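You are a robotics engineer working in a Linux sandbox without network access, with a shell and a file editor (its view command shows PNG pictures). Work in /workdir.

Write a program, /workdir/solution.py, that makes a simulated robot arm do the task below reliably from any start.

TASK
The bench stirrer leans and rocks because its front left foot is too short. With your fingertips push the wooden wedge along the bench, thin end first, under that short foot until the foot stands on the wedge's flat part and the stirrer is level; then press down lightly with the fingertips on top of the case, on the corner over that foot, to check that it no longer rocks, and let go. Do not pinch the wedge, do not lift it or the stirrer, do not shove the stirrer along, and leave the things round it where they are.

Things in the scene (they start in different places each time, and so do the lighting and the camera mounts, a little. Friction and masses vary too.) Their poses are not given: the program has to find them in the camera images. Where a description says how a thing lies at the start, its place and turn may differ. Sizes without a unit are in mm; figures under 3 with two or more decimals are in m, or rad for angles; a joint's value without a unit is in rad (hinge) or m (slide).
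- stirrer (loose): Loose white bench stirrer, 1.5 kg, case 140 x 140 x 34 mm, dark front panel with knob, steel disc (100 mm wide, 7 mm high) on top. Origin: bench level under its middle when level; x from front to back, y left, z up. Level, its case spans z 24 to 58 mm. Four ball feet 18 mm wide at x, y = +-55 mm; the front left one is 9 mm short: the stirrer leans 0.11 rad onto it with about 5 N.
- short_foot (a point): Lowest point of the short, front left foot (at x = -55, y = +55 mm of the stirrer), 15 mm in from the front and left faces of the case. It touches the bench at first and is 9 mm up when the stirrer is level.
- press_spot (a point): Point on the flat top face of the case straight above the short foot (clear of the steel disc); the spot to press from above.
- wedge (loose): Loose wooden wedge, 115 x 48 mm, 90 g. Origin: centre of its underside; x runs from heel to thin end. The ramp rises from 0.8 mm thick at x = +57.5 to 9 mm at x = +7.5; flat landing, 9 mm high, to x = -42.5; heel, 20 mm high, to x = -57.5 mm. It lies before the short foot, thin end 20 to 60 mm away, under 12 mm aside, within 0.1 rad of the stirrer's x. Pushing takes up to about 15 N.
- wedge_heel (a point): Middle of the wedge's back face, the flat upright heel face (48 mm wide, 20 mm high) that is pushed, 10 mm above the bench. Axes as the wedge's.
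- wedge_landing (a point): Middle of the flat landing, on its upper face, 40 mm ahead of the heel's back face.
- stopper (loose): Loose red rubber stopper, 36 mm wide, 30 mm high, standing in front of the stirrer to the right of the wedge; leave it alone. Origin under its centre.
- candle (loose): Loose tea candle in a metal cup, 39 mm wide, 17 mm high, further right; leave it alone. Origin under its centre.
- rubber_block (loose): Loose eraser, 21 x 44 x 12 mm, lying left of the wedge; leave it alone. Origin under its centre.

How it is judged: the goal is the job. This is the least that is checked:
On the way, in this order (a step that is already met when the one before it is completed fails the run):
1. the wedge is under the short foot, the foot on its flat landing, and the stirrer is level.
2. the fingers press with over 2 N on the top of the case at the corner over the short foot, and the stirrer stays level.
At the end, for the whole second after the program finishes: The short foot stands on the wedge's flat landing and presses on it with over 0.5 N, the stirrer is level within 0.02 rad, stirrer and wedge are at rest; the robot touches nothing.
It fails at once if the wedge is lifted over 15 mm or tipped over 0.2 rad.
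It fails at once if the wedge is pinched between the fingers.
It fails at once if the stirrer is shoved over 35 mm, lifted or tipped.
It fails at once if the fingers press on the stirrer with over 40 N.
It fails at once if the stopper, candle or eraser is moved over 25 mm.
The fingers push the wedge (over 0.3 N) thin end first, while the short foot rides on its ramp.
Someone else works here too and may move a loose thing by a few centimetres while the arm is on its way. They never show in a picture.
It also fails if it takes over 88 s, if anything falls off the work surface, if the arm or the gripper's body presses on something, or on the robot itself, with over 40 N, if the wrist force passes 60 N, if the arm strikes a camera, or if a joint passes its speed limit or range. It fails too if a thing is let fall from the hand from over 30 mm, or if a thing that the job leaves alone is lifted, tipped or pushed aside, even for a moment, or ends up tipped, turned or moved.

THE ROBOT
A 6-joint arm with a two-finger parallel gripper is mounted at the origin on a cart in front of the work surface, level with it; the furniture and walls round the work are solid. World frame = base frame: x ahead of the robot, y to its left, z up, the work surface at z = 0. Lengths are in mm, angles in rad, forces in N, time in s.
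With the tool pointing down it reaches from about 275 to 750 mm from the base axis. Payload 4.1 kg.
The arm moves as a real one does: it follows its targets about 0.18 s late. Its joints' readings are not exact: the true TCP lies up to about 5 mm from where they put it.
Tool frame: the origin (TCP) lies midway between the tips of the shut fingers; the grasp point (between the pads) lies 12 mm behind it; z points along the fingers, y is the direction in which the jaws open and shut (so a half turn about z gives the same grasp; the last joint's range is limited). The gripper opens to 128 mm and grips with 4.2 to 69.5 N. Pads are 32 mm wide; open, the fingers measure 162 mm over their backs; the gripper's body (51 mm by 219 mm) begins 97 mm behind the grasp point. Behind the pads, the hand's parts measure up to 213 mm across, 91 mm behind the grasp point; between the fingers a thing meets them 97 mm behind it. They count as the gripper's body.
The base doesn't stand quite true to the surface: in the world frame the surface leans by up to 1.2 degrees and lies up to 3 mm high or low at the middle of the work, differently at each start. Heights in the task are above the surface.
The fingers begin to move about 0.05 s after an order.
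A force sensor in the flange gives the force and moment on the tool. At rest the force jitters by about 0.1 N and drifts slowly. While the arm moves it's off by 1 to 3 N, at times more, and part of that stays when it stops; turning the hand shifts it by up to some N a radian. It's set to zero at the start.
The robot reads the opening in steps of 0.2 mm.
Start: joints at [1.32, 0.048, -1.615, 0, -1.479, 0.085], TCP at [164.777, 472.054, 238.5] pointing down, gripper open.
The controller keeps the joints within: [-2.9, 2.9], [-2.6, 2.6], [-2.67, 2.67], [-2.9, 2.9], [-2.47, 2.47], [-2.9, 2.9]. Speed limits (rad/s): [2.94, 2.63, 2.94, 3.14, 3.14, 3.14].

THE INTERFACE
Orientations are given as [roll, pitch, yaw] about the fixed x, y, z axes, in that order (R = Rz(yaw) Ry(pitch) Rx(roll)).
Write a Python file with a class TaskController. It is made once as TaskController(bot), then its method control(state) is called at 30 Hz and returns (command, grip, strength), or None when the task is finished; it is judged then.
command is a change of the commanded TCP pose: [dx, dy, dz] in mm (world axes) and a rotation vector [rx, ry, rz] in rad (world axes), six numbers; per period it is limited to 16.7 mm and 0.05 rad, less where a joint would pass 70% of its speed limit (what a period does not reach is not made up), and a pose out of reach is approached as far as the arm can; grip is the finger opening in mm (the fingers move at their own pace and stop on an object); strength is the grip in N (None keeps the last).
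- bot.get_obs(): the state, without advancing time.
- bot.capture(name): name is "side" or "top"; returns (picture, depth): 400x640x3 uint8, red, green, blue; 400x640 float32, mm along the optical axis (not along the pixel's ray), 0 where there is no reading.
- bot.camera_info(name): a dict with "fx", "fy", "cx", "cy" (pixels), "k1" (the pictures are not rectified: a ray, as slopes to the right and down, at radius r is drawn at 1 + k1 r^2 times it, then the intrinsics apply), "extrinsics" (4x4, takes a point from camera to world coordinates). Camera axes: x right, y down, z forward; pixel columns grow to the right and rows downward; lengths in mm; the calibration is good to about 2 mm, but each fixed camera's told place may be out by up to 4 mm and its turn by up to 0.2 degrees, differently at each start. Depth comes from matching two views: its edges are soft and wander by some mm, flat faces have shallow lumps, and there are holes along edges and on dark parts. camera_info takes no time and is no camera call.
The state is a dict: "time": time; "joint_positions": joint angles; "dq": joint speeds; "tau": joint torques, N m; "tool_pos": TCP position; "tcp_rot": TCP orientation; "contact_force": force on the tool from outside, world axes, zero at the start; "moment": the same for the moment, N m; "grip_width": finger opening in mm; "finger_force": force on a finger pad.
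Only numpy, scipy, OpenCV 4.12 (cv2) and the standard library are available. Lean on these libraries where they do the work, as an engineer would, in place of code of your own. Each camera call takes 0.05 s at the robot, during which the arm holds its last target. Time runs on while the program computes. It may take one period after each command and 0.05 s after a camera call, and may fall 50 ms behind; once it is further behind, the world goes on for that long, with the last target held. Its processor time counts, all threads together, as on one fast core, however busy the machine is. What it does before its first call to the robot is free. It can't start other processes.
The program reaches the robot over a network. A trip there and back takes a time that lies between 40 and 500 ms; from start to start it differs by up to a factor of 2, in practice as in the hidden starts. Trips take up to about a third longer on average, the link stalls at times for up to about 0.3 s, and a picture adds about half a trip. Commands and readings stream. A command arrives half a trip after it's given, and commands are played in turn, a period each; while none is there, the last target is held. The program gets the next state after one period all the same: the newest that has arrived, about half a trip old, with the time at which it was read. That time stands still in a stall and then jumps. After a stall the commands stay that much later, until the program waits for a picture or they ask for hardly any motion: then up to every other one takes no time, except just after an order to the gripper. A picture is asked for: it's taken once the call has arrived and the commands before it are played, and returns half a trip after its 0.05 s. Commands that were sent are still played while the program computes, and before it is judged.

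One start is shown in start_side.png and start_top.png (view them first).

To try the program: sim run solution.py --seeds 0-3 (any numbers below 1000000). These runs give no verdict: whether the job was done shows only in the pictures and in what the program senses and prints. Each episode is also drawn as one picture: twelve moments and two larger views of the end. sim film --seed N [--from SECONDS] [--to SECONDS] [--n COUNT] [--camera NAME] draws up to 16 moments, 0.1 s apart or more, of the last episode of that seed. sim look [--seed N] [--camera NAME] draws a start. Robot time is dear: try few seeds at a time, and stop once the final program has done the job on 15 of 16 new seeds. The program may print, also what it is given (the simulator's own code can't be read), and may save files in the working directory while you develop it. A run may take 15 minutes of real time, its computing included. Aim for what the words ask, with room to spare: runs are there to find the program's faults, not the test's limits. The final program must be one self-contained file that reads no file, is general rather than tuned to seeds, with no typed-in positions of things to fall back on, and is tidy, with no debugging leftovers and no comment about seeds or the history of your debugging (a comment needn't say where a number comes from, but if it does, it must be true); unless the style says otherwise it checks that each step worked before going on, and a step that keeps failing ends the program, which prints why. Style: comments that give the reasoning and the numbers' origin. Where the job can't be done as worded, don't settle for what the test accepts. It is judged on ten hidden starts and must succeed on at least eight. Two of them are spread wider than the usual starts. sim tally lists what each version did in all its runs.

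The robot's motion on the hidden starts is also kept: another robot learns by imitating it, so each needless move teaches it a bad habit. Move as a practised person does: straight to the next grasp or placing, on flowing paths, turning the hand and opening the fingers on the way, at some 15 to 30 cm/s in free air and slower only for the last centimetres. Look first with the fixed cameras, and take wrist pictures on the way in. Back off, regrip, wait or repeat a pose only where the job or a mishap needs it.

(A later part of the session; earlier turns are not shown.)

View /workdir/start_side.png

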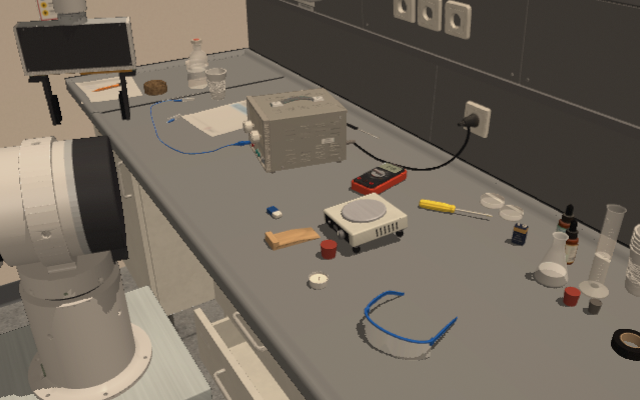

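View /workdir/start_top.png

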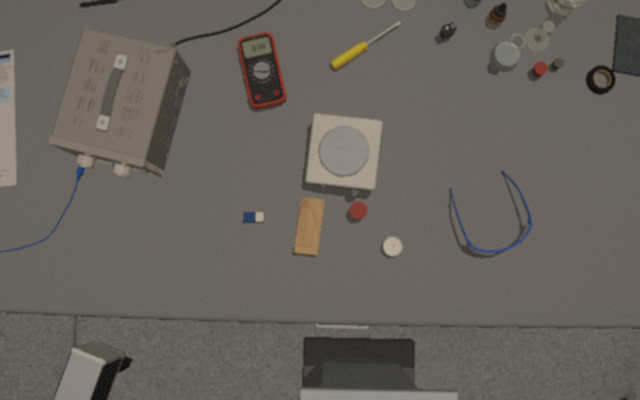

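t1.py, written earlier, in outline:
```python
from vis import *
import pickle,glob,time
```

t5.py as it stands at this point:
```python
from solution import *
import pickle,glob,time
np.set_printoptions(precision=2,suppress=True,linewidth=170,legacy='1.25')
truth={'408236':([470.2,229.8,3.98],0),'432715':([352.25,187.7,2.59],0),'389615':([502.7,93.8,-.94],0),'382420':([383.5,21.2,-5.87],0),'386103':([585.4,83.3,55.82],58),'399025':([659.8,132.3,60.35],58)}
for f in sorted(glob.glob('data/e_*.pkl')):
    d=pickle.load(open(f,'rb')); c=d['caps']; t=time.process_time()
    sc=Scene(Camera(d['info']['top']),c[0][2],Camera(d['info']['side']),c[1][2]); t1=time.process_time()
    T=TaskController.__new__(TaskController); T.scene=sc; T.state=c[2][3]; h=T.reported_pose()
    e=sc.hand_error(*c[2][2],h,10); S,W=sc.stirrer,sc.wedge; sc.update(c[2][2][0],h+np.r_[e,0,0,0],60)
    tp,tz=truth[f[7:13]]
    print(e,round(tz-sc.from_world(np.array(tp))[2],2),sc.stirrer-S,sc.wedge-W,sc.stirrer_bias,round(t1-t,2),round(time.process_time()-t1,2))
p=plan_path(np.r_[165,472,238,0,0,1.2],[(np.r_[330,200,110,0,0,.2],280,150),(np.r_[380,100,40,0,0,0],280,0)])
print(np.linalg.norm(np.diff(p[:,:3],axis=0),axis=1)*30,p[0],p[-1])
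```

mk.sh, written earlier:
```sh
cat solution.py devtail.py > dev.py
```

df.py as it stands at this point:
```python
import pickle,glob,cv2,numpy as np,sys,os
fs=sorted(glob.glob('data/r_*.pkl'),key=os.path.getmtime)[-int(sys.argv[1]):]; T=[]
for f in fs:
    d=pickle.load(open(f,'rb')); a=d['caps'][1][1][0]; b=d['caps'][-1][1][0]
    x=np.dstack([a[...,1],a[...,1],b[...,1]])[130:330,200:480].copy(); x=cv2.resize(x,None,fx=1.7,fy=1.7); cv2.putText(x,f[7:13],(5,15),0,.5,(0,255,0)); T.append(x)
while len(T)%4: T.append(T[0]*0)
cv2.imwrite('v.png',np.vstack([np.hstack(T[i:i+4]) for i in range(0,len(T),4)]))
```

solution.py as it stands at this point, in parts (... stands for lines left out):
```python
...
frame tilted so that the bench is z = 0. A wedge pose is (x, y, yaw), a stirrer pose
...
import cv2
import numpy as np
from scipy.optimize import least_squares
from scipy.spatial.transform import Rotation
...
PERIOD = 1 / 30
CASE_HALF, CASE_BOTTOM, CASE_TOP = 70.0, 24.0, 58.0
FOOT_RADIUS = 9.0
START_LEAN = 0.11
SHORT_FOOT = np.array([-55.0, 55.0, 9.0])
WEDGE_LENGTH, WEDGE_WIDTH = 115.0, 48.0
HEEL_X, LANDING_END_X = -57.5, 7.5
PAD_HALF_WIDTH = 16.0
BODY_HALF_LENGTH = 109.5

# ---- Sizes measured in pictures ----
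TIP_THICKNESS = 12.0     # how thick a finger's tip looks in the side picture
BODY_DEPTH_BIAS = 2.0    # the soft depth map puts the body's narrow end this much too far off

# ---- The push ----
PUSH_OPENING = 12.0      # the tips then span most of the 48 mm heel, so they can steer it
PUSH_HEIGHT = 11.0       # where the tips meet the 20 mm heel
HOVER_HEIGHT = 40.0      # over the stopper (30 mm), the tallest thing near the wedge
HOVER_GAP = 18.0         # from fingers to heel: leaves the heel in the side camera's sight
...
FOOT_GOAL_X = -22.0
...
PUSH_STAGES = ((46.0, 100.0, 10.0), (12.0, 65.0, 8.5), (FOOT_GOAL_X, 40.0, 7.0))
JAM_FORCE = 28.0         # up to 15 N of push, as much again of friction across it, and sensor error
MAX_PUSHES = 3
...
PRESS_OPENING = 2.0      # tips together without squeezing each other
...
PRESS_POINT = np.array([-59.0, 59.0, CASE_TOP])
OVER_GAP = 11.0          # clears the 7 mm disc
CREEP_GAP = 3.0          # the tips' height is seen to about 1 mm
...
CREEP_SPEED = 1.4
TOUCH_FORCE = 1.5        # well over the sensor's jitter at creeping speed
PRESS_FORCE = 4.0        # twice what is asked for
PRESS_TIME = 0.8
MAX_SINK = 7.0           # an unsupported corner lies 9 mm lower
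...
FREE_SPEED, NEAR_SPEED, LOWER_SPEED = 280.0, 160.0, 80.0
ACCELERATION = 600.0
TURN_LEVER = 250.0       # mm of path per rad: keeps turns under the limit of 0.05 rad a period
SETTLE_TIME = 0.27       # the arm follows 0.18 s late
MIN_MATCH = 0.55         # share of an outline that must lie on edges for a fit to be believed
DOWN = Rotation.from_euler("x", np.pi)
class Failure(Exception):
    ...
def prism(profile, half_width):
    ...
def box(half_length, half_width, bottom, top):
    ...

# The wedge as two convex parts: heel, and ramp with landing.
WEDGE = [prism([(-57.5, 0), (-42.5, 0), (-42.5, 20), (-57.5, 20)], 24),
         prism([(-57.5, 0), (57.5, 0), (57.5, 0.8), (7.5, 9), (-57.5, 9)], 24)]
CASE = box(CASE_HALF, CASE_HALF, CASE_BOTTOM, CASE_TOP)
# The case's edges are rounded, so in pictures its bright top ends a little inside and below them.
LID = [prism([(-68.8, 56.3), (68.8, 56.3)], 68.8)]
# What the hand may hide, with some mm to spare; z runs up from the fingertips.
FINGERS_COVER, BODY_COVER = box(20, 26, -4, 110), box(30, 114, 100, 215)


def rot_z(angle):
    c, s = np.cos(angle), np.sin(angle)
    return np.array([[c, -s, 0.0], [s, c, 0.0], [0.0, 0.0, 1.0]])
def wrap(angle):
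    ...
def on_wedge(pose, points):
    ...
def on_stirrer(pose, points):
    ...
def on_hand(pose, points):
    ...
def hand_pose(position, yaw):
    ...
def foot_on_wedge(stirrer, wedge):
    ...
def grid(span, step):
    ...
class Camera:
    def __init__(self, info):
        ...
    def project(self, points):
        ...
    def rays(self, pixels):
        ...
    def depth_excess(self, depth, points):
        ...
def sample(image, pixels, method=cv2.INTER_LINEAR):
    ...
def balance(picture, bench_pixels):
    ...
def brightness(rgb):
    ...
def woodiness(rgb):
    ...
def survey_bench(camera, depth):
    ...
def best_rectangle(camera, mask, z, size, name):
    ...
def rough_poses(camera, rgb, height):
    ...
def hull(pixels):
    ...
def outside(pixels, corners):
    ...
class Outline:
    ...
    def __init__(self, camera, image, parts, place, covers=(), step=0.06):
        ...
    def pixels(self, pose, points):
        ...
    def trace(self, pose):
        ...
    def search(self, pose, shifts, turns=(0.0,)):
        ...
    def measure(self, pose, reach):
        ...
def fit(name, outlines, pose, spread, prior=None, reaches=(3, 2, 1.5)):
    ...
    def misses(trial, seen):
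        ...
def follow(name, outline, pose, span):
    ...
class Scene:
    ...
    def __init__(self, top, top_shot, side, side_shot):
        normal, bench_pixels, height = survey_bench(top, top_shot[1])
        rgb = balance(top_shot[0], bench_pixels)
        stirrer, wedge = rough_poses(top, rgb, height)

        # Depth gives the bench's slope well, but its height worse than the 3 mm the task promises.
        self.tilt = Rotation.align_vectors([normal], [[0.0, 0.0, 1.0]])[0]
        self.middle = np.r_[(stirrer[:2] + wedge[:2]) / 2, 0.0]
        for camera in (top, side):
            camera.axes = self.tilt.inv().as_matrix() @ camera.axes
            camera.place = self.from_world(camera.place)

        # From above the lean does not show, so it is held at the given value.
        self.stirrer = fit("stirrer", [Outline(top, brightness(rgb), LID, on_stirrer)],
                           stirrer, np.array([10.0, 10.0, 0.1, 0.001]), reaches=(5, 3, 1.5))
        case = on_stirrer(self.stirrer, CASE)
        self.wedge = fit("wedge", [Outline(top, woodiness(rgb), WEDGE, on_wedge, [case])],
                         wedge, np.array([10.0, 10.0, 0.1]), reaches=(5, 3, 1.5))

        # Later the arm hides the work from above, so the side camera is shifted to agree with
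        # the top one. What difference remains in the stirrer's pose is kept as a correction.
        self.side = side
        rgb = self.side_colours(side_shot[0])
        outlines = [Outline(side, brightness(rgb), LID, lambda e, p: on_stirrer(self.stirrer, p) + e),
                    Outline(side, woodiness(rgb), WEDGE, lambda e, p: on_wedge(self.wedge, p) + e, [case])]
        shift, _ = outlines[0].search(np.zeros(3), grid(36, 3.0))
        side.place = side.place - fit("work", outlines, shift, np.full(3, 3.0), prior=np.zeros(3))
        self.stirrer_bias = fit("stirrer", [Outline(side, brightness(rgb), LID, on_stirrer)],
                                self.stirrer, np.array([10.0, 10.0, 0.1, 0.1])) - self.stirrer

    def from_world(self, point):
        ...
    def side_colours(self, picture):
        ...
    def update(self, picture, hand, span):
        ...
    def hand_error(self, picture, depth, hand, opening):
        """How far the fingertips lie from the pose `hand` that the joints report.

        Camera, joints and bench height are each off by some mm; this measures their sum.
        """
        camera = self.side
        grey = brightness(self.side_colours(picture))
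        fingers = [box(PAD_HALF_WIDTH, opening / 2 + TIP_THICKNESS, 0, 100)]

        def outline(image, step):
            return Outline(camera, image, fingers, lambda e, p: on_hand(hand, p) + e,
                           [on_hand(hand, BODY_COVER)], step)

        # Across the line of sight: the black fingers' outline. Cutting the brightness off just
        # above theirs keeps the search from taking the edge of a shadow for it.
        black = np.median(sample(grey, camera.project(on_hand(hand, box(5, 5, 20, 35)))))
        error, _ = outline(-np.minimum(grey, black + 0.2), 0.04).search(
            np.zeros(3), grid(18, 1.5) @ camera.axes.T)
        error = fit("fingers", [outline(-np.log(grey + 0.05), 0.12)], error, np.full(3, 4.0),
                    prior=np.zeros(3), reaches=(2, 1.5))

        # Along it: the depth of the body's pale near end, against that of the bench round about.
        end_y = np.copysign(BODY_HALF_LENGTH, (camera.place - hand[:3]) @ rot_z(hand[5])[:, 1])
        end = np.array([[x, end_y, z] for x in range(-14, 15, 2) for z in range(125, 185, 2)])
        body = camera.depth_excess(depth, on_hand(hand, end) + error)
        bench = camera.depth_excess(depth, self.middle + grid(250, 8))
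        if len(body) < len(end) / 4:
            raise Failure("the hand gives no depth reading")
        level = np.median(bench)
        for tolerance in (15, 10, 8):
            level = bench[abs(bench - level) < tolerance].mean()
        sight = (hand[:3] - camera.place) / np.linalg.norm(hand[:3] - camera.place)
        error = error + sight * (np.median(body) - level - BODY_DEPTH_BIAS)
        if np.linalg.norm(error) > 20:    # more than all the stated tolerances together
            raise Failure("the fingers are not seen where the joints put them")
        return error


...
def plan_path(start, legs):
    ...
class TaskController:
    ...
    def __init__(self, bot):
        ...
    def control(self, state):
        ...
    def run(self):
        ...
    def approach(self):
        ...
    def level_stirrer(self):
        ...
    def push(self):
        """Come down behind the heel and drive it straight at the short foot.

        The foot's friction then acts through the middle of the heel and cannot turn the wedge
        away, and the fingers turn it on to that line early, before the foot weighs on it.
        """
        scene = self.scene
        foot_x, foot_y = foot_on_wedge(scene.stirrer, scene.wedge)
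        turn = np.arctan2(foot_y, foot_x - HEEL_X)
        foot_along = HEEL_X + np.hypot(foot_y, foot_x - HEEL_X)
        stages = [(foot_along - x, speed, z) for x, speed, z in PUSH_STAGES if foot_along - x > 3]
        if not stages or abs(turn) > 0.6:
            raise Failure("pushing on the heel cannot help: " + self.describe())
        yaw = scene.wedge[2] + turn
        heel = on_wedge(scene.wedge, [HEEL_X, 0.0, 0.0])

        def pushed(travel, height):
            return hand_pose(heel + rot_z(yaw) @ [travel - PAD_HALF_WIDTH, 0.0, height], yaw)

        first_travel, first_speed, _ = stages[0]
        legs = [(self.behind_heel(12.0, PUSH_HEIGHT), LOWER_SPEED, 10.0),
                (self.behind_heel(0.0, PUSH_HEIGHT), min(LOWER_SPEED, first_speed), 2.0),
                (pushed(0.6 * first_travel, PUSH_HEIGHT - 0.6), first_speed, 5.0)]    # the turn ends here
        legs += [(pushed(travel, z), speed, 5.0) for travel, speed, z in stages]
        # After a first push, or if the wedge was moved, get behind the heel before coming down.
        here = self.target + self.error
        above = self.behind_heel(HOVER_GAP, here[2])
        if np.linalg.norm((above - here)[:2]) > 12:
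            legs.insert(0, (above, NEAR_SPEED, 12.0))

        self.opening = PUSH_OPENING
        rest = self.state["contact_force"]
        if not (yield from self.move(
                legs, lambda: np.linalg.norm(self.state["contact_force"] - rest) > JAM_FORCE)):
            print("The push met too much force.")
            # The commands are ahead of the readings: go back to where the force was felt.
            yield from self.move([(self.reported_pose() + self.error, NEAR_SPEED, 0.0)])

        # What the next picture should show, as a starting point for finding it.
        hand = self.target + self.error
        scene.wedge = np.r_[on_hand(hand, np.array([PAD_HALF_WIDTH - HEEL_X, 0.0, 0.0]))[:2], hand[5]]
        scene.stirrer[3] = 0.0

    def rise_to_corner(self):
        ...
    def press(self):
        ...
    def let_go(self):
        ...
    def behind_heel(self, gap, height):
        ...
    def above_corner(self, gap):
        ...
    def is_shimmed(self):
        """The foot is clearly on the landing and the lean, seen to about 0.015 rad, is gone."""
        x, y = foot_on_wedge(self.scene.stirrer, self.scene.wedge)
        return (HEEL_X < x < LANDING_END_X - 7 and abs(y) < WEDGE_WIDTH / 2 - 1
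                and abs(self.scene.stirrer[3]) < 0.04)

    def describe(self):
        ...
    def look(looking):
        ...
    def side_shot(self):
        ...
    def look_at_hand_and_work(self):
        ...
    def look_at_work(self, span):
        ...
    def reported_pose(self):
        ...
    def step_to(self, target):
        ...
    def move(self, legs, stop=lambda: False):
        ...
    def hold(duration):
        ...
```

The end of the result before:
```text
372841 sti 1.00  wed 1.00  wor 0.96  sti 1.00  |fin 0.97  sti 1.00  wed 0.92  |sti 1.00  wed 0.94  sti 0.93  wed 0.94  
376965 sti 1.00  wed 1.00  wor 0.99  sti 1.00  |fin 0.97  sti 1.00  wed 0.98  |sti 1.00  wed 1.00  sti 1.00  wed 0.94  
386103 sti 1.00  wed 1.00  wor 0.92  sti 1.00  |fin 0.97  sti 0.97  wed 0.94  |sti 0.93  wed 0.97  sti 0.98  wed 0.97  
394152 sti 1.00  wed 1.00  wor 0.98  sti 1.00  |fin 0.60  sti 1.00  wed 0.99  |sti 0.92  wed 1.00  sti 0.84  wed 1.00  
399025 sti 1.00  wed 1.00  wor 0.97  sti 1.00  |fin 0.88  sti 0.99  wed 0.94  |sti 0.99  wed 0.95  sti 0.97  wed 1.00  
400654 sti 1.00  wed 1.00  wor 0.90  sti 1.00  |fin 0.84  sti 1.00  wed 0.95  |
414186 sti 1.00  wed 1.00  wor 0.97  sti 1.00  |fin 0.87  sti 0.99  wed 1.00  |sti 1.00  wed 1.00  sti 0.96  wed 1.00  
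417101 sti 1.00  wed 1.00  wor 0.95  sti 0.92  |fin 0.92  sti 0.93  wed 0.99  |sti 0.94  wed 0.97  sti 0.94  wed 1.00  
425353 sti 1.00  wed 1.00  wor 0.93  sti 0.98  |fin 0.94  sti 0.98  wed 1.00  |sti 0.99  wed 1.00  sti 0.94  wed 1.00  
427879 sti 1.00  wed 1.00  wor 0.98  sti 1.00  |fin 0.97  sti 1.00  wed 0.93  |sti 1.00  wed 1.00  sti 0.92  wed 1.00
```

```bash
cd /workdir; cat > t8.py <<'E'
import solution as s, pickle, numpy as np, cv2,sys,glob
from t1 import draw
np.set_printoptions(precision=2,suppress=True,legacy='1.25')
rec=[]; _f=s.fit
def fit(name,O,*a,**k):
    p=_f(name,O,*a,**k); M=[o.measure(p,1.5) for o in O]; rec.append((name,p,[(o.camera,o.place,*m[:3]) for o,m in zip(O,M)],len(M[0][0]),M[0][3])); return p
s.fit=fit; ims=[]
for f in sorted(glob.glob('data/r_*.pkl')):
    d=pickle.load(open(f,'rb')); c=d['caps']
    sc=s.Scene(s.Camera(d['info']['top']),c[0][1],s.Camera(d['info']['side']),c[1][1])
    T=s.TaskController.__new__(s.TaskController); T.scene=sc; T.state=c[2][2]; h=T.reported_pose()
    e=sc.hand_error(*c[2][1],h,12); print(f,e,rec[-1][3:])
    x=draw(c[2][1][0],rec[-1][2],sc.side,rec[-1][1],h[:3]+[0,0,25],7,27); ims.append(cv2.convertScaleAbs(x,alpha=1.8))
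cv2.imwrite('v.png',np.vstack([np.hstack(ims[:5]),np.hstack(ims[5:10])]))
E
python3 t8.py
```

View /workdir/v.png

```text
data/r_372841.pkl [ 0.72  5.19 -3.75] (32, 32)
data/r_376965.pkl [-6.19  1.28  2.07] (31, 31)
data/r_386103.pkl [-1.24  1.31  2.6 ] (33, 33)
data/r_394152.pkl [-1.02  3.17 -0.98] (42, 50)
data/r_399025.pkl [ 2.41  3.77 -2.98] (38, 40)
data/r_400654.pkl [5.11 2.75 2.65] (40, 43)
data/r_414186.pkl [ 1.32  0.67 -1.65] (36, 38)
data/r_417101.pkl [ 1.1   4.29 -0.85] (38, 39)
data/r_425353.pkl [3.98 4.11 0.69] (32, 32)
data/r_427879.pkl [-4.71  2.09 -1.16] (37, 37)
```

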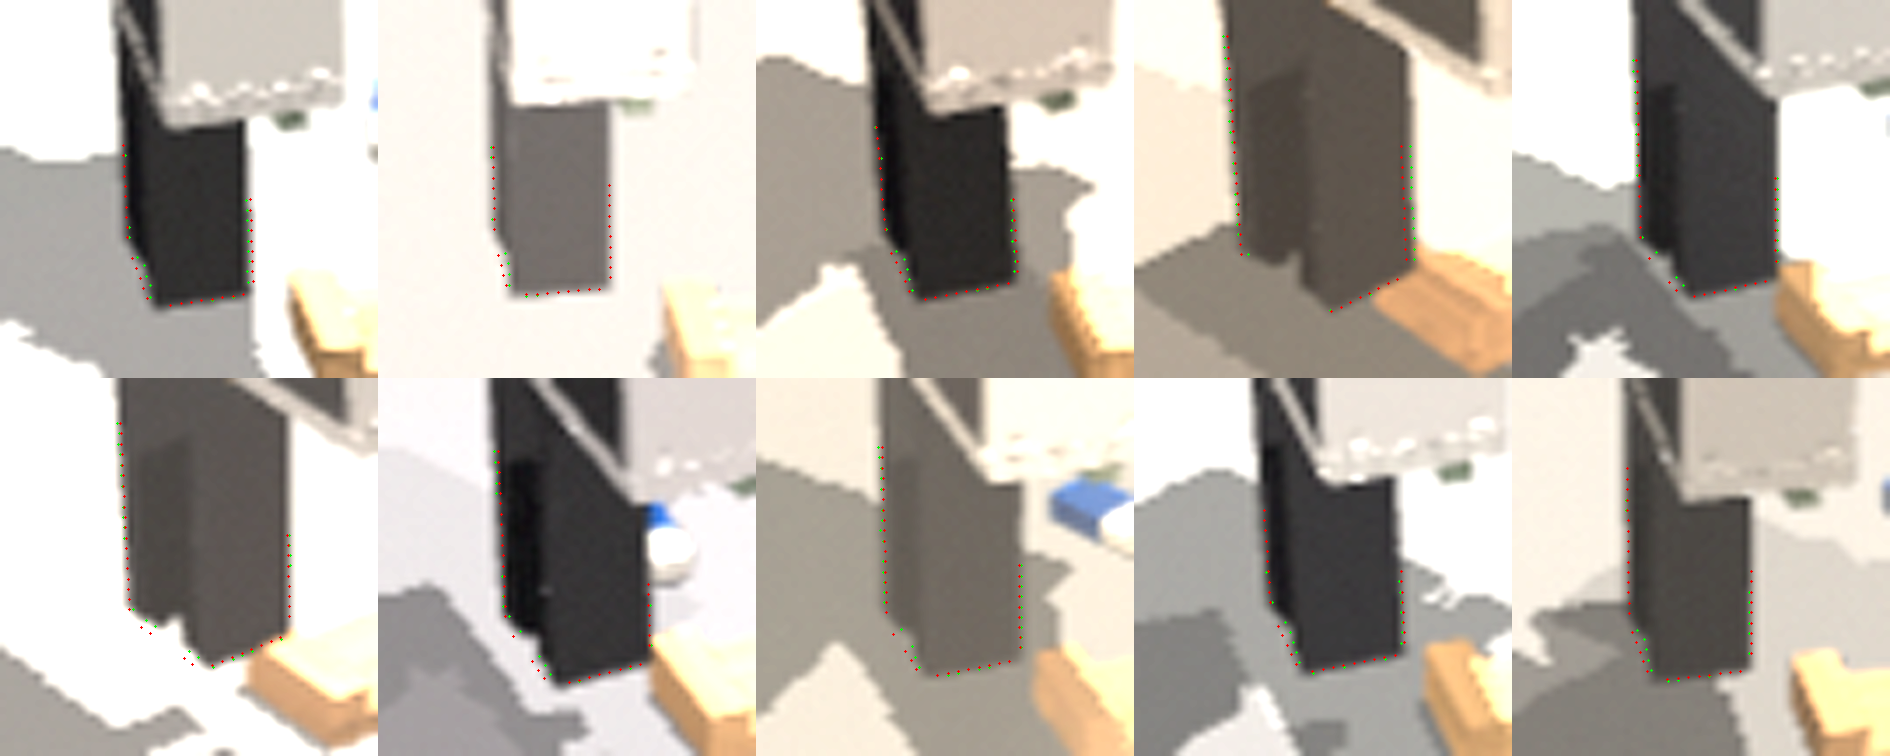

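```bash
cd /workdir; python3 - <<'E'
s=open('solution.py').read()
s=s.replace("""        fingers = [box(PAD_HALF_WIDTH, opening / 2 + TIP_THICKNESS, 0, 100)]
""","""        middle = opening / 2 + (TIP_INNER + TIP_OUTER) / 2
        fingers = [box(TIP_HALF_WIDTH, (TIP_OUTER - TIP_INNER) / 2, 0, 100) + [0.0, y, 0.0]
                   for y in (-middle, middle)]
""").replace("TIP_THICKNESS = 12.0     # how thick a finger's tip looks in the side picture","TIP_INNER, TIP_OUTER, TIP_HALF_WIDTH = 2, 16, 15")
open('solution.py','w').write(s)
E
cat > t9.py <<'E'
import solution as s, pickle, numpy as np, glob, itertools
np.set_printoptions(precision=2,suppress=True,legacy='1.25',linewidth=170)
s.MIN_MATCH=0; rec=[]; _f=s.fit
def fit(name,O,*a,**k):
    p=_f(name,O,*a,**k); pts,e,n,N=O[0].measure(p,1.5); m=((O[0].pixels(p,pts)-e)*n).sum(1); rec.append(((abs(m)<1).sum()/N,(np.minimum(m*m,1).sum()+N-len(m))/N)); return p
s.fit=fit; D=[]
for f in sorted(glob.glob('data/r_*.pkl')):
    d=pickle.load(open(f,'rb')); c=d['caps']
    sc=s.Scene(s.Camera(d['info']['top']),c[0][1],s.Camera(d['info']['side']),c[1][1])
    T=s.TaskController.__new__(s.TaskController); T.scene=sc; T.state=c[2][2]; h=T.reported_pose(); tz=58.6-2.67 if '400654' in f else None
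    if tz is None:
        tz=min(sc.from_world(l[0]['tool_pos'])[2] for l in d['log'] if l[0]['time']>c[-2][2]['time'])
    D.append((sc,c[2][1],h,58-tz-.15))
for a,b,w in itertools.product((0,3,5),(12,14,17),(14.5,15.5)):
    s.TIP_INNER,s.TIP_OUTER,s.TIP_HALF_WIDTH=a,b,w; rec.clear()
    E=np.array([sc.hand_error(*shot,h,12)-[0,0,z] for sc,shot,h,z in D]); R=np.array(rec)
    print(a,b,w,'match min %.2f mean %.2f cost %.3f'%(R[:,0].min(),*R.mean(0)),E.mean(0),'zsd %.2f'%E[:,2].std())
E
python3 t9.py
```

```text
0 12 14.5 match min 0.58 mean 0.81 cost 0.291 [-0.85  2.85 -0.77] zsd 0.73
0 12 15.5 match min 0.63 mean 0.94 cost 0.134 [-0.14  2.86 -0.71] zsd 0.82
0 14 14.5 match min 1.00 mean 1.00 cost 0.126 [-0.13  2.91  0.78] zsd 0.81
0 14 15.5 match min 0.97 mean 0.99 cost 0.059 [0.21 2.96 0.66] zsd 0.72
0 17 14.5 match min 1.00 mean 1.00 cost 0.042 [-0.07  2.86  2.43] zsd 0.73
0 17 15.5 match min 1.00 mean 1.00 cost 0.086 [0.32 2.98 2.47] zsd 0.70
3 12 14.5 match min 0.62 mean 0.83 cost 0.275 [-0.95  2.89 -0.77] zsd 0.75
3 12 15.5 match min 0.68 mean 0.96 cost 0.101 [-0.2   2.86 -0.71] zsd 0.82
3 14 14.5 match min 0.77 mean 0.95 cost 0.151 [-0.36  2.82  0.67] zsd 0.79
3 14 15.5 match min 1.00 mean 1.00 cost 0.041 [0.12 2.95 0.58] zsd 0.73
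3 17 14.5 match min 0.96 mean 1.00 cost 0.058 [-0.15  2.88  2.4 ] zsd 0.75
3 17 15.5 match min 1.00 mean 1.00 cost 0.084 [0.19 2.99 2.37] zsd 0.65
5 12 14.5 match min 0.66 mean 0.83 cost 0.263 [-1.03  2.91 -0.83] zsd 0.72
5 12 15.5 match min 0.69 mean 0.94 cost 0.121 [-0.36  2.84 -0.78] zsd 0.77
5 14 14.5 match min 0.67 mean 0.97 cost 0.192 [-0.51  2.81  0.55] zsd 0.75
5 14 15.5 match min 0.96 mean 1.00 cost 0.057 [-0.    2.92  0.45] zsd 0.74
5 17 14.5 match min 0.88 mean 0.96 cost 0.098 [-0.14  2.9   2.31] zsd 0.77
5 17 15.5 match min 0.95 mean 0.98 cost 0.122 [0.14 3.03 2.3 ] zsd 0.62
```

```bash
cd /workdir; python3 - <<'E'
s=open('solution.py').read()
s=s.replace("""        middle = opening / 2 + (TIP_INNER + TIP_OUTER) / 2
        fingers = [box(TIP_HALF_WIDTH, (TIP_OUTER - TIP_INNER) / 2, 0, 100) + [0.0, y, 0.0]
                   for y in (-middle, middle)]
""","""        fingers = [FINGER + [0.0, sign * (opening / 2 + FINGER_OFFSET), 0.0] for sign in (-1, 1)]
""").replace("TIP_INNER, TIP_OUTER, TIP_HALF_WIDTH = 2, 16, 15","FINGER_OFFSET = 9.0      # from a pad's face to the middle of its finger")
s=s.replace("# What the hand may hide,","""# A finger as it shows in side pictures: a dark thing looks about 1 mm smaller all round.
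FINGER = box(15.3, 6.0, 1.2, 100)
# What the hand may hide,""")
open('solution.py','w').write(s)
t=open('t9.py').read()
t=t.replace("itertools.product((0,3,5),(12,14,17),(14.5,15.5))","[(0,0,0)]")
open('t9.py','w').write(t+"print(E[:,2])\n")
E
python3 t9.py; python3 -m pyflakes solution.py 2>&1 | head; awk 'length>105' solution.py; sed -n 1,75p solution.py; sim run solution.py --seeds 100-107 | grep -v -E "drawn|printed"
```

```text
0 0 0 match min 1.00 mean 1.00 cost 0.036 [0.14 2.92 0.07] zsd 0.67
[-1.07  0.39  0.93 -0.44 -0.38  1.06  0.16 -0.29 -0.44  0.79]
                    Outline(side, woodiness(rgb), WEDGE, lambda e, p: on_wedge(self.wedge, p) + e, [case])]
                (pushed(0.6 * first_travel, PUSH_HEIGHT - 0.6), first_speed, 5.0)]    # the turn ends here
        yield from self.move([(back, LOWER_SPEED, 6.0), (crest, NEAR_SPEED, 30.0), (over, NEAR_SPEED, 0.0)])
"""Level a bench stirrer: push a wedge under its short foot, then press on that corner.

1. Both fixed cameras find the stirrer and the wedge while the arm is out of the way.
2. The hand goes to just behind the wedge's heel. A side picture there shows whether
   anything was moved meanwhile, and where the fingertips truly are.
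3. The two fingertips, side by side on the heel, push the heel straight at the short foot.
4. On the way to the corner a side picture checks that the foot stands on the landing.
5. The fingertips creep down on to the corner, press, and let go.

Lengths are in mm, angles in rad, forces in N. Poses are in the bench frame: the world
frame tilted so that the bench is z = 0. A wedge pose is (x, y, yaw), a stirrer pose
(x, y, yaw, lean), a hand pose (x, y, z, rotation vector away from "pointing down").
"""
import cv2
import numpy as np
from scipy.optimize import least_squares
from scipy.spatial.transform import Rotation

# ---- Sizes given in the task ----
PERIOD = 1 / 30
CASE_HALF, CASE_BOTTOM, CASE_TOP = 70.0, 24.0, 58.0
FOOT_RADIUS = 9.0
START_LEAN = 0.11
SHORT_FOOT = np.array([-55.0, 55.0, 9.0])
WEDGE_LENGTH, WEDGE_WIDTH = 115.0, 48.0
HEEL_X, LANDING_END_X = -57.5, 7.5
PAD_HALF_WIDTH = 16.0
BODY_HALF_LENGTH = 109.5

# ---- Sizes measured in pictures ----
FINGER_OFFSET = 9.0      # from a pad's face to the middle of its finger
BODY_DEPTH_BIAS = 2.0    # the soft depth map puts the body's narrow end this much too far off

# ---- The push ----
PUSH_OPENING = 12.0      # the tips then span most of the 48 mm heel, so they can steer it
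PUSH_HEIGHT = 11.0       # where the tips meet the 20 mm heel
HOVER_HEIGHT = 40.0      # over the stopper (30 mm), the tallest thing near the wedge
HOVER_GAP = 18.0         # from fingers to heel: leaves the heel in the side camera's sight
# Where along the wedge the foot should end. The landing's middle is -17.5, but friction takes
# the foot along by some mm. The fingers then still stop 20 mm short of the case.
FOOT_GOAL_X = -22.0
# Stages of the push: (foot's place along the wedge, speed in mm/s, tips' height at the end).
# In trials the stirrer was dragged least when the foot took the thin end's 0.8 mm edge briskly
# and slid over the landing slowly. The tips sink a little all the way, so that their friction
# holds the heel down: a raised landing would take more of the stirrer's weight and drag it.
PUSH_STAGES = ((46.0, 100.0, 10.0), (12.0, 65.0, 8.5), (FOOT_GOAL_X, 40.0, 7.0))
JAM_FORCE = 28.0         # up to 15 N of push, as much again of friction across it, and sensor error
MAX_PUSHES = 3

# ---- The press ----
PRESS_OPENING = 2.0      # tips together without squeezing each other
# The tips together measure 32 x 36 mm. Centred 4 mm further out each way than the foot, they
# cover the spot over it and stay 9 mm clear of the steel disc.
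PRESS_POINT = np.array([-59.0, 59.0, CASE_TOP])
OVER_GAP = 11.0          # clears the 7 mm disc
CREEP_GAP = 3.0          # the tips' height is seen to about 1 mm
# Arm and case together give way by only 1 mm for 12 N (measured), and a stop takes hold about
# 0.5 s after the touch. This speed therefore ends in a press of about 10 N.
CREEP_SPEED = 1.4
TOUCH_FORCE = 1.5        # well over the sensor's jitter at creeping speed
PRESS_FORCE = 4.0        # twice what is asked for
PRESS_TIME = 0.8
MAX_SINK = 7.0           # an unsupported corner lies 9 mm lower

# ---- Speeds, mm/s ----
FREE_SPEED, NEAR_SPEED, LOWER_SPEED = 280.0, 160.0, 80.0
ACCELERATION = 600.0
TURN_LEVER = 250.0       # mm of path per rad: keeps turns under the limit of 0.05 rad a period
SETTLE_TIME = 0.27       # the arm follows 0.18 s late

MIN_MATCH = 0.55         # share of an outline that must lie on edges for a fit to be believed
DOWN = Rotation.from_euler("x", np.pi)


class Failure(Exception):
seed 100: ran (14.16 s, 0.06 s of it while the program computed)
  peaks (forces smoothed over 0.04 s; joint_speed as a share of its limit): {'wrist_N': 17.13, 'joint_speed': 0.21}
    The corner bears 7.5 N at a height of 58.9 mm.
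    Done: the foot is at x = -18.5, y = -2.2 mm of the wedge and the stirrer leans 0.004 rad
seed 101: ran (18.27 s, 0.06 s of it while the program computed)
  peaks (forces smoothed over 0.04 s; joint_speed as a share of its limit): {'wrist_N': 8.89, 'joint_speed': 0.24}
    The corner bears 7.9 N at a height of 53.8 mm.
    Done: the foot is at x = -15.7, y = -0.5 mm of the wedge and the stirrer leans 0.009 rad
seed 102: ran (17.62 s, 0.15 s of it while the program computed)
  peaks (forces smoothed over 0.04 s; joint_speed as a share of its limit): {'wrist_N': 9.55, 'joint_speed': 0.21}
    The corner bears 8.9 N at a height of 55.6 mm.
    Done: the foot is at x = -17.4, y = 1.2 mm of the wedge and the stirrer leans -0.001 rad
seed 103: ran (15.01 s, 0.13 s of it while the program computed)
  peaks (forces smoothed over 0.04 s; joint_speed as a share of its limit): {'wrist_N': 9.24, 'joint_speed': 0.2}
    The corner bears 8.7 N at a height of 58.4 mm.
    Done: the foot is at x = -16.9, y = -1.0 mm of the wedge and the stirrer leans 0.003 rad
seed 104: ran (15.44 s, 0.09 s of it while the program computed)
  peaks (forces smoothed over 0.04 s; joint_speed as a share of its limit): {'wrist_N': 9.18, 'joint_speed': 0.21}
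    The corner bears 8.0 N at a height of 58.4 mm.
    Done: the foot is at x = -16.5, y = -1.6 mm of the wedge and the stirrer leans 0.003 rad
seed 105: ran (15.09 s, 0.07 s of it while the program computed)
  peaks (forces smoothed over 0.04 s; joint_speed as a share of its limit): {'wrist_N': 12.53, 'joint_speed': 0.2}
    The corner bears 8.1 N at a height of 57.7 mm.
    Done: the foot is at x = -17.8, y = -2.2 mm of the wedge and the stirrer leans 0.002 rad
seed 106: ran (15.84 s, 0.12 s of it while the program computed)
  peaks (forces smoothed over 0.04 s; joint_speed as a share of its limit): {'wrist_N': 9.2, 'joint_speed': 0.21}
    The corner bears 9.1 N at a height of 58.3 mm.
    Done: the foot is at x = -17.1, y = -2.4 mm of the wedge and the stirrer leans 0.007 rad
seed 107: ran (17.27 s, 0.07 s of it while the program computed)
  peaks (forces smoothed over 0.04 s; joint_speed as a share of its limit): {'wrist_N': 10.53, 'joint_speed': 0.22}
    The corner bears 9.6 N at a height of 56.8 mm.
    Done: the foot is at x = -14.5, y = -0.2 mm of the wedge and the stirrer leans 0.005 rad
8 run
```

```bash
cd /workdir; sh mk.sh; sim run dev.py --seeds 101-102 | grep -v -E "drawn|printed"; cat > t10.py <<'E'
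import solution as s, pickle, numpy as np, cv2,sys,glob,os
from t1 import draw
np.set_printoptions(precision=2,suppress=True,legacy='1.25',linewidth=170)
rec=[]; _f=s.fit
def fit(name,O,*a,**k):
    p=_f(name,O,*a,**k); M=[o.measure(p,1.5) for o in O]; rec.append((name,p,[(o.camera,o.place,*m[:3]) for o,m in zip(O,M)])); return p
s.fit=fit; ims=[]
for f in sorted(glob.glob('data/r_*.pkl'),key=os.path.getmtime):
    d=pickle.load(open(f,'rb')); c=d['caps']
    sc=s.Scene(s.Camera(d['info']['top']),c[0][1],s.Camera(d['info']['side']),c[1][1]); cam=sc.side
    T=s.TaskController.__new__(s.TaskController); T.scene=sc; T.state=c[2][2]; h=T.reported_pose()
    e=sc.hand_error(*c[2][1],h,12)
    tz=58.6-2.67 if '400654' in f else min(sc.from_world(l[0]['tool_pos'])[2] for l in d['log'] if l[0]['time']>c[-2][2]['time'])
    out=[]
    for k in (2,-2,-1):
        T.state=c[k][2]; hk=T.reported_pose(); de=c[k][1][1]
        b=cam.depth_excess(de,sc.middle+s.grid(250,8)); lv=np.median(b)
        for t in(15,10,8): lv=b[abs(b-lv)<t].mean()
        end=np.array([[x,-109.5,z] for x in range(-14,15,2) for z in range(125,185,2)])
        out.append(np.median(cam.depth_excess(de,s.on_hand(hk,end)+rec[-1][1]))-lv)
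    print(f,e,'zerr %.1f'%(e[2]-(58-tz-.15)),'range',np.array(out),'yaw %.2f'%h[5],sc.tilt.as_rotvec()*100,'lv %.1f'%lv)
    de=c[2][1][1]; G=s.grid(300,1.5)+sc.middle; px=cam.project(G).reshape(401,401,2); r=s.sample(de,px,0)-((G-cam.place)@cam.axes[:,2]).reshape(401,401)-lv
    P=s.on_hand(h,np.array([[x,-109.5,z] for z in np.linspace(230,80,401) for x in np.linspace(-75,75,401)]))+rec[-1][1]
    r2=(s.sample(de,cam.project(P).reshape(401,401,2),0)-((P-cam.place)@cam.axes[:,2]).reshape(401,401)-lv)
    cm=lambda r:cv2.applyColorMap(np.clip(r*8+128,0,255).astype(np.uint8),cv2.COLORMAP_TURBO)
    ims.append(np.hstack([cv2.resize(draw(c[2][1][0],rec[-1][2],cam,rec[-1][1],h[:3]+[0,0,25],7,27),(401,401)),cm(r),cm(r2)]))
cv2.imwrite('v.png',np.vstack(ims[-3:]))
E
python3 t10.py
```

View /workdir/v.png

```text
seed 101: ran (17.85 s, 0.23 s of it while the program computed)
  peaks (forces smoothed over 0.04 s; joint_speed as a share of its limit): {'wrist_N': 9.57, 'joint_speed': 0.24}
    id 363824
    S [671.62 -13.39   0.19   0.11] W [520.91  11.18   0.26] foot [88.58 -4.32]
    t 4.2 dS [ 0.18 -0.32  0.    0.  ] dW [-0.41  1.4   0.01] foot [88.52 -7.34] err [ 5.04  8.26 -2.98]
    t 8.6 dS [ 3.77 -2.92 -0.05  0.01] dW [-2.51  1.02  0.07] foot [-14.16  -1.23] err [ 5.04  8.26 -2.98]
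    The corner bears 8.2 N at a height of 54.6 mm.
    t 16.4 dS [-0.24  0.52  0.   -0.01] dW [-0.14  0.12  0.  ] foot [-14.41  -0.97] err [ 5.04  8.26 -2.98]
    Done: the foot is at x = -14.4, y = -1.0 mm of the wedge and the stirrer leans 0.010 rad
seed 102: ran (17.24 s, 0.27 s of it while the program computed)
  peaks (forces smoothed over 0.04 s; joint_speed as a share of its limit): {'wrist_N': 9.62, 'joint_speed': 0.21}
    id 413794
    S [686.68  35.01  -0.12   0.11] W [550.98 104.86  -0.11] foot [88.32  0.18]
    t 4.0 dS [-0.02  0.08  0.   -0.  ] dW [0.27 0.74 0.01] foot [88.07 -1.27] err [5.46 7.07 1.29]
    t 8.6 dS [ 4.42 -1.97 -0.04 -0.  ] dW [ 0.98  2.93 -0.03] foot [-16.13  -2.63] err [5.46 7.07 1.29]
    The corner bears 9.1 N at a height of 56.4 mm.
    t 15.7 dS [-0.48  0.13 -0.01  0.  ] dW [-0.06 -0.22 -0.  ] foot [-16.24  -2.08] err [5.46 7.07 1.29]
    Done: the foot is at x = -16.2, y = -2.1 mm of the wedge and the stirrer leans -0.002 rad
2 run
data/r_386103.pkl [-1.56  1.35  3.25] zerr 0.9 range [-0.89  0.7   0.23] yaw -0.22 [1.71 0.42 0.  ] lv -0.9
data/r_427879.pkl [-4.9   2.13 -0.63] zerr 0.8 range [2.62 1.55 2.04] yaw -0.32 [-0.28  1.47  0.  ] lv 3.2
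data/r_394152.pkl [0.04 3.26 0.6 ] zerr -0.4 range [ 9.54  8.55 11.92] yaw 0.15 [-0.09  1.1   0.  ] lv 5.0
data/r_372841.pkl [ 0.37  5.26 -3.11] zerr -1.1 range [5.92 6.55 8.08] yaw -0.27 [-0.85 -1.42  0.  ] lv -0.1
data/r_376965.pkl [-6.17  1.22  2.52] zerr 0.4 range [1.59 0.03 1.25] yaw -0.36 [-0.7  -0.48  0.  ] lv -3.1
data/r_399025.pkl [ 2.37  3.63 -2.18] zerr -0.4 range [6.95 8.32 7.97] yaw -0.10 [ 1.8  -1.13  0.  ] lv -8.6
data/r_417101.pkl [ 0.89  4.3  -0.47] zerr -0.3 range [7.4  7.44 7.79] yaw -0.14 [1.09 1.43 0.  ] lv 2.0
data/r_414186.pkl [ 1.25  0.83 -0.91] zerr 0.2 range [3.4  1.37 3.87] yaw -0.11 [0.24 1.27 0.  ] lv -6.7
data/r_425353.pkl [3.81 4.24 1.23] zerr -0.4 range [5.22 3.82 3.33] yaw -0.24 [0.45 1.16 0.  ] lv -5.6
data/r_400654.pkl [5.27 2.95 2.98] zerr 1.1 range [ 5.58 26.14  5.58] yaw 0.17 [-0.75  1.45  0.  ] lv 3.4
data/r_363824.pkl [ 5.03  8.23 -2.95] zerr -3.2 range [17.17 11.8   6.6 ] yaw 0.26 [-0.95 -2.02  0.  ] lv 2.4
data/r_413794.pkl [5.44 7.09 1.29] zerr -1.5 range [11.39  7.62 10.65] yaw -0.10 [ 1.32 -0.1   0.  ] lv -8.1
```

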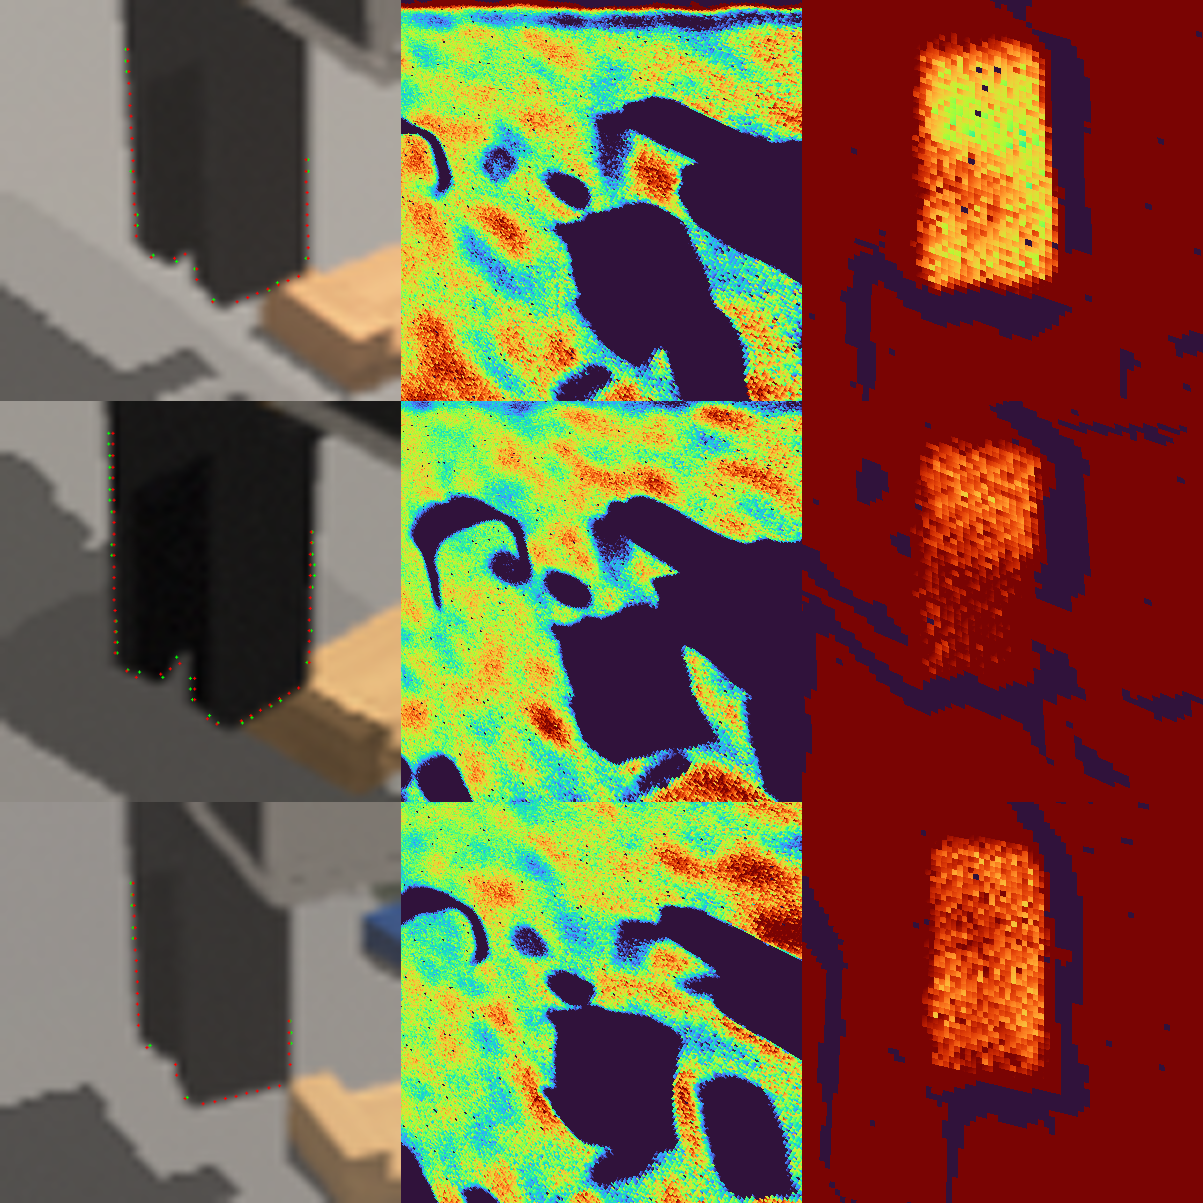

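```bash
cd /workdir; python3 - <<'E'
s=open('solution.py').read()
s=s.replace("""BODY_DEPTH_BIAS = 2.0    # the soft depth map puts the body's narrow end this much too far off
""","""# The depth map's lumps are nearly as large as the hand's error along the line of sight, so only
# this share of the reading is believed (fitted to the heights at which the tips really touched).
DEPTH_TRUST = 0.6
""").replace("# ---- Sizes measured in pictures ----","# ---- Measured in pictures ----")
s=s.replace("error = error + sight * (np.median(body) - level - BODY_DEPTH_BIAS)","error = error + DEPTH_TRUST * (np.median(body) - level) * sight")
s=s.replace("""        outlines = [Outline(side, brightness(rgb), LID, lambda e, p: on_stirrer(self.stirrer, p) + e),
                    Outline(side, woodiness(rgb), WEDGE, lambda e, p: on_wedge(self.wedge, p) + e, [case])]
""","""        outlines = [
            Outline(side, brightness(rgb), LID, lambda e, p: on_stirrer(self.stirrer, p) + e),
            Outline(side, woodiness(rgb), WEDGE, lambda e, p: on_wedge(self.wedge, p) + e, [case])]
""")
s=s.replace("""        first_travel, first_speed, _ = stages[0]
""","""        # Down behind the heel, up to it, then the turn, which ends well within the first stage.
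        first_travel, first_speed, first_height = stages[0]
        turned = pushed(0.6 * first_travel, 0.6 * first_height + 0.4 * PUSH_HEIGHT)
""").replace("(pushed(0.6 * first_travel, PUSH_HEIGHT - 0.6), first_speed, 5.0)]    # the turn ends here","(turned, first_speed, 5.0)]")
s=s.replace("""(crest, NEAR_SPEED, 30.0), (over, NEAR_SPEED, 0.0)])""","""(crest, NEAR_SPEED, 30.0),
                              (over, NEAR_SPEED, 0.0)])""")
s=s.replace("ends in a press of about 10 N","ends in a press of 7 to 10 N")
s=s.replace("4. On the way to the corner a side","4. From just above the corner a side")
s=s.replace("the lean, seen to about 0.015 rad, is gone","the lean, seen to within 0.02 rad, is gone")
open('solution.py','w').write(s)
E
python3 t10.py | cut -c1-60; python3 t5.py | head -6 | cut -c1-30; sed -n '/^class TaskController/,$p' solution.py
```

```text
data/r_386103.pkl [-0.74  3.15  1.99] zerr -0.3 range [-0.89
data/r_427879.pkl [-4.49  2.83 -1.13] zerr 0.3 range [2.62 1
data/r_394152.pkl [-0.67  1.94  1.62] zerr 0.6 range [ 9.54 
data/r_372841.pkl [ 0.24  4.98 -2.92] zerr -0.9 range [5.92 
data/r_376965.pkl [-5.61  2.26  1.83] zerr -0.3 range [1.59 
data/r_399025.pkl [ 2.06  3.03 -1.79] zerr 0.0 range [6.95 8
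data/r_417101.pkl [0.52 3.56 0.02] zerr 0.2 range [7.4  7.44
data/r_414186.pkl [ 1.5   1.3  -1.27] zerr -0.2 range [3.4  
data/r_425353.pkl [3.78 4.17 1.27] zerr -0.4 range [5.22 3.8
data/r_400654.pkl [5.19 2.77 3.1 ] zerr 1.2 range [ 5.58 26.
data/r_363824.pkl [ 3.05  4.76 -0.17] zerr -0.5 range [17.17
data/r_413794.pkl [4.45 5.17 2.67] zerr -0.1 range [11.39  7
[1.72 0.38 1.48] 2.94 [ 0.03  
[-0.8   2.58  2.4 ] 2.49 [-0.0
[4.07 2.94 1.58] 1.55 [ 0.05 -
[ 2.52  3.81 -2.45] -1.63 [-0.
[ 3.3   2.02 -2.4 ] -2.89 [ 0.
[-3.26  6.94  2.07] 0.55 [-0.1
class TaskController:
    """The job is a generator that yields one command a period."""

    def __init__(self, bot):
        self.bot = bot
        self.state = bot.get_obs()
        self.stalled_for = 0
        self.opening = self.state["grip_width"]
        self.scene = None
        self.target = None          # the commanded hand pose, as the joints would report it
        self.error = np.zeros(6)    # true hand pose less the reported one
        self.job = self.run()

    def control(self, state):
        self.stalled_for = self.stalled_for + 1 if state["time"] == self.state["time"] else 0
        self.state = state
        command = next(self.job, None)
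        return None if command is None else (command, self.opening, None)

    # ---- The job ----

    def run(self):
        try:
            self.scene = self.look(lambda: Scene(
                Camera(self.bot.camera_info("top")), self.bot.capture("top"),
                Camera(self.bot.camera_info("side")), self.bot.capture("side")))
            self.target = self.reported_pose()
            yield from self.approach()
            yield from self.level_stirrer()
            yield from self.press()
            yield from self.let_go()
            self.look(lambda: self.look_at_work(span=15))
            if not self.is_shimmed():
                raise Failure("after the press, " + self.describe())
            print("Done:", self.describe())
        except Failure as failure:
            print("Stopped:", failure)
            if self.target is not None and self.target[2] + self.error[2] < CASE_TOP + OVER_GAP:
                yield from self.let_go()

    def approach(self):
        """Swing to just behind and above the heel, and look again from there."""
        self.opening = PUSH_OPENING
        hover = self.behind_heel(HOVER_GAP, HOVER_HEIGHT)
        # Staying a little high until late brings the tips down on to the spot, not across to it.
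        bend = hover + 0.2 * (self.target - hover)
        bend[2] += 30.0
        yield from self.move([(bend, FREE_SPEED, 150.0), (hover, FREE_SPEED, 0.0)])
        yield from self.hold(SETTLE_TIME)
        before = {"stirrer": self.scene.stirrer, "wedge": self.scene.wedge}
        self.look(self.look_at_hand_and_work)
        for name, pose in before.items():
            moved = np.linalg.norm((getattr(self.scene, name) - pose)[:2])
            if moved > 5:
                print(f"The {name} has been moved by {moved:.0f} mm; going by its new place.")

    def level_stirrer(self):
        """Push, rise to the corner and check from there; push on if the wedge is not far enough in."""
        for _ in range(MAX_PUSHES):
            yield from self.push()
            yield from self.rise_to_corner()
            self.look(lambda: self.look_at_work(span=36))
            if self.is_shimmed():
                return
            print("Not level yet:", self.describe())
        raise Failure(f"the stirrer is not level after {MAX_PUSHES} pushes")

    def push(self):
        """Come down behind the heel and drive it straight at the short foot.

        The foot's friction then acts through the middle of the heel and cannot turn the wedge
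        away, and the fingers turn it on to that line early, before the foot weighs on it.
        """
        scene = self.scene
        foot_x, foot_y = foot_on_wedge(scene.stirrer, scene.wedge)
        turn = np.arctan2(foot_y, foot_x - HEEL_X)
        foot_along = HEEL_X + np.hypot(foot_y, foot_x - HEEL_X)
        stages = [(foot_along - x, speed, z) for x, speed, z in PUSH_STAGES if foot_along - x > 3]
        if not stages or abs(turn) > 0.6:
            raise Failure("pushing on the heel cannot help: " + self.describe())
        yaw = scene.wedge[2] + turn
        heel = on_wedge(scene.wedge, [HEEL_X, 0.0, 0.0])

        def pushed(travel, height):
            return hand_pose(heel + rot_z(yaw) @ [travel - PAD_HALF_WIDTH, 0.0, height], yaw)

        # Down behind the heel, up to it, then the turn, which ends well within the first stage.
        first_travel, first_speed, first_height = stages[0]
        turned = pushed(0.6 * first_travel, 0.6 * first_height + 0.4 * PUSH_HEIGHT)
        legs = [(self.behind_heel(12.0, PUSH_HEIGHT), LOWER_SPEED, 10.0),
                (self.behind_heel(0.0, PUSH_HEIGHT), min(LOWER_SPEED, first_speed), 2.0),
                (turned, first_speed, 5.0)]
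        legs += [(pushed(travel, z), speed, 5.0) for travel, speed, z in stages]
        # After a first push, or if the wedge was moved, get behind the heel before coming down.
        here = self.target + self.error
        above = self.behind_heel(HOVER_GAP, here[2])
        if np.linalg.norm((above - here)[:2]) > 12:
            legs.insert(0, (above, NEAR_SPEED, 12.0))

        self.opening = PUSH_OPENING
        rest = self.state["contact_force"]
        if not (yield from self.move(
                legs, lambda: np.linalg.norm(self.state["contact_force"] - rest) > JAM_FORCE)):
            print("The push met too much force.")
            # The commands are ahead of the readings: go back to where the force was felt.
            yield from self.move([(self.reported_pose() + self.error, NEAR_SPEED, 0.0)])

        # What the next picture should show, as a starting point for finding it.
        hand = self.target + self.error
        scene.wedge = np.r_[on_hand(hand, np.array([PAD_HALF_WIDTH - HEEL_X, 0.0, 0.0]))[:2], hand[5]]
        scene.stirrer[3] = 0.0

    def rise_to_corner(self):
        """Draw back off the heel, so as not to rub it upwards, and arc over to the corner."""
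        self.opening = PRESS_OPENING
        over = self.above_corner(OVER_GAP)
        back = self.target + self.error
        back[:3] -= 8.0 * rot_z(back[5])[:, 0]
        crest = back.copy()
        crest[2] = over[2] + 8.0
        yield from self.move([(back, LOWER_SPEED, 6.0), (crest, NEAR_SPEED, 30.0),
                              (over, NEAR_SPEED, 0.0)])
        yield from self.hold(SETTLE_TIME)

    def press(self):
        """Creep down on to the corner; a stirrer that no longer rocks pushes back at once."""
        rest = self.state["contact_force"][2]
        yield from self.move([(self.above_corner(CREEP_GAP), 30.0, 0.0)])
        forces = [0.0] * 3
        pressed_for = 0.0
        while pressed_for < PRESS_TIME:
            forces = forces[1:] + [self.state["contact_force"][2] - rest]
            force = np.mean(forces)
            if self.target[2] + self.error[2] < CASE_TOP - MAX_SINK:
                raise Failure("the corner gives way under the fingers")
            speed = 0.0
            if self.stalled_for < 2:    # never go on, nor count, on stale readings
                pressed_for = pressed_for + PERIOD if force > PRESS_FORCE else 0.0
                if force <= PRESS_FORCE:
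                    speed = CREEP_SPEED if force < TOUCH_FORCE else CREEP_SPEED / 4
            yield self.step_to(self.target - [0.0, 0.0, speed * PERIOD, 0.0, 0.0, 0.0])
        height = self.reported_pose()[2] + self.error[2]
        print(f"The corner bears {force:.1f} N at a height of {height:.1f} mm.")

    def let_go(self):
        clear = self.target + self.error
        clear[2] = CASE_TOP + 45.0
        yield from self.move([(clear, NEAR_SPEED, 0.0)])
        yield from self.hold(SETTLE_TIME)

    # ---- Places and checks ----

    def behind_heel(self, gap, height):
        wedge = self.scene.wedge
        return hand_pose(on_wedge(wedge, [HEEL_X - PAD_HALF_WIDTH - gap, 0.0, height]), wedge[2])

    def above_corner(self, gap):
        """Over the level stirrer's corner; the hand keeps its turn, as any will do for pressing."""
        level = np.r_[self.scene.stirrer[:3], 0.0]
        return hand_pose(on_stirrer(level, PRESS_POINT + [0.0, 0.0, gap]), self.target[5])

    def is_shimmed(self):
        """The foot is clearly on the landing and the lean, seen to within 0.02 rad, is gone."""
        x, y = foot_on_wedge(self.scene.stirrer, self.scene.wedge)
        return (HEEL_X < x < LANDING_END_X - 7 and abs(y) < WEDGE_WIDTH / 2 - 1
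                and abs(self.scene.stirrer[3]) < 0.04)

    def describe(self):
        x, y = foot_on_wedge(self.scene.stirrer, self.scene.wedge)
        return (f"the foot is at x = {x:.1f}, y = {y:.1f} mm of the wedge "
                f"and the stirrer leans {self.scene.stirrer[3]:.3f} rad")

    # ---- Looking ----

    @staticmethod
    def look(looking):
        """Depth holes and noise differ between pictures, so a look that fails is taken once more."""
        try:
            return looking()
        except Failure as failure:
            print("Looking again:", failure)
            return looking()

    def side_shot(self):
        shot = self.bot.capture("side")
        self.state = self.bot.get_obs()
        return shot

    def look_at_hand_and_work(self):
        picture, depth = self.side_shot()
        hand = self.reported_pose()
        self.error[:3] = self.scene.hand_error(picture, depth, hand, self.state["grip_width"])
        self.scene.update(picture, hand + self.error, span=60)    # "a few centimetres", amply

    def look_at_work(self, span):
        picture, _ = self.side_shot()
        self.scene.update(picture, self.reported_pose() + self.error, span)

    # ---- Moving ----

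    def reported_pose(self):
        turn = self.scene.tilt.inv() * Rotation.from_euler("xyz", self.state["tcp_rot"]) * DOWN
        return np.r_[self.scene.from_world(self.state["tool_pos"]), turn.as_rotvec()]

    def step_to(self, target):
        """The command, in world axes, that takes the commanded pose to `target`."""
        turn = Rotation.from_rotvec(target[3:]) * Rotation.from_rotvec(self.target[3:]).inv()
        command = self.scene.tilt.apply([(target - self.target)[:3], turn.as_rotvec()]).ravel()
        self.target = target
        return command

    def move(self, legs, stop=lambda: False):
        """Follow the legs (true poses); returns False if `stop` cut the move short."""
        for pose in plan_path(self.target + self.error, legs):
            if stop():
                return False
            yield self.step_to(pose - self.error)
        return True

    @staticmethod
    def hold(duration):
        for _ in range(round(duration / PERIOD)):
            yield np.zeros(6)
```

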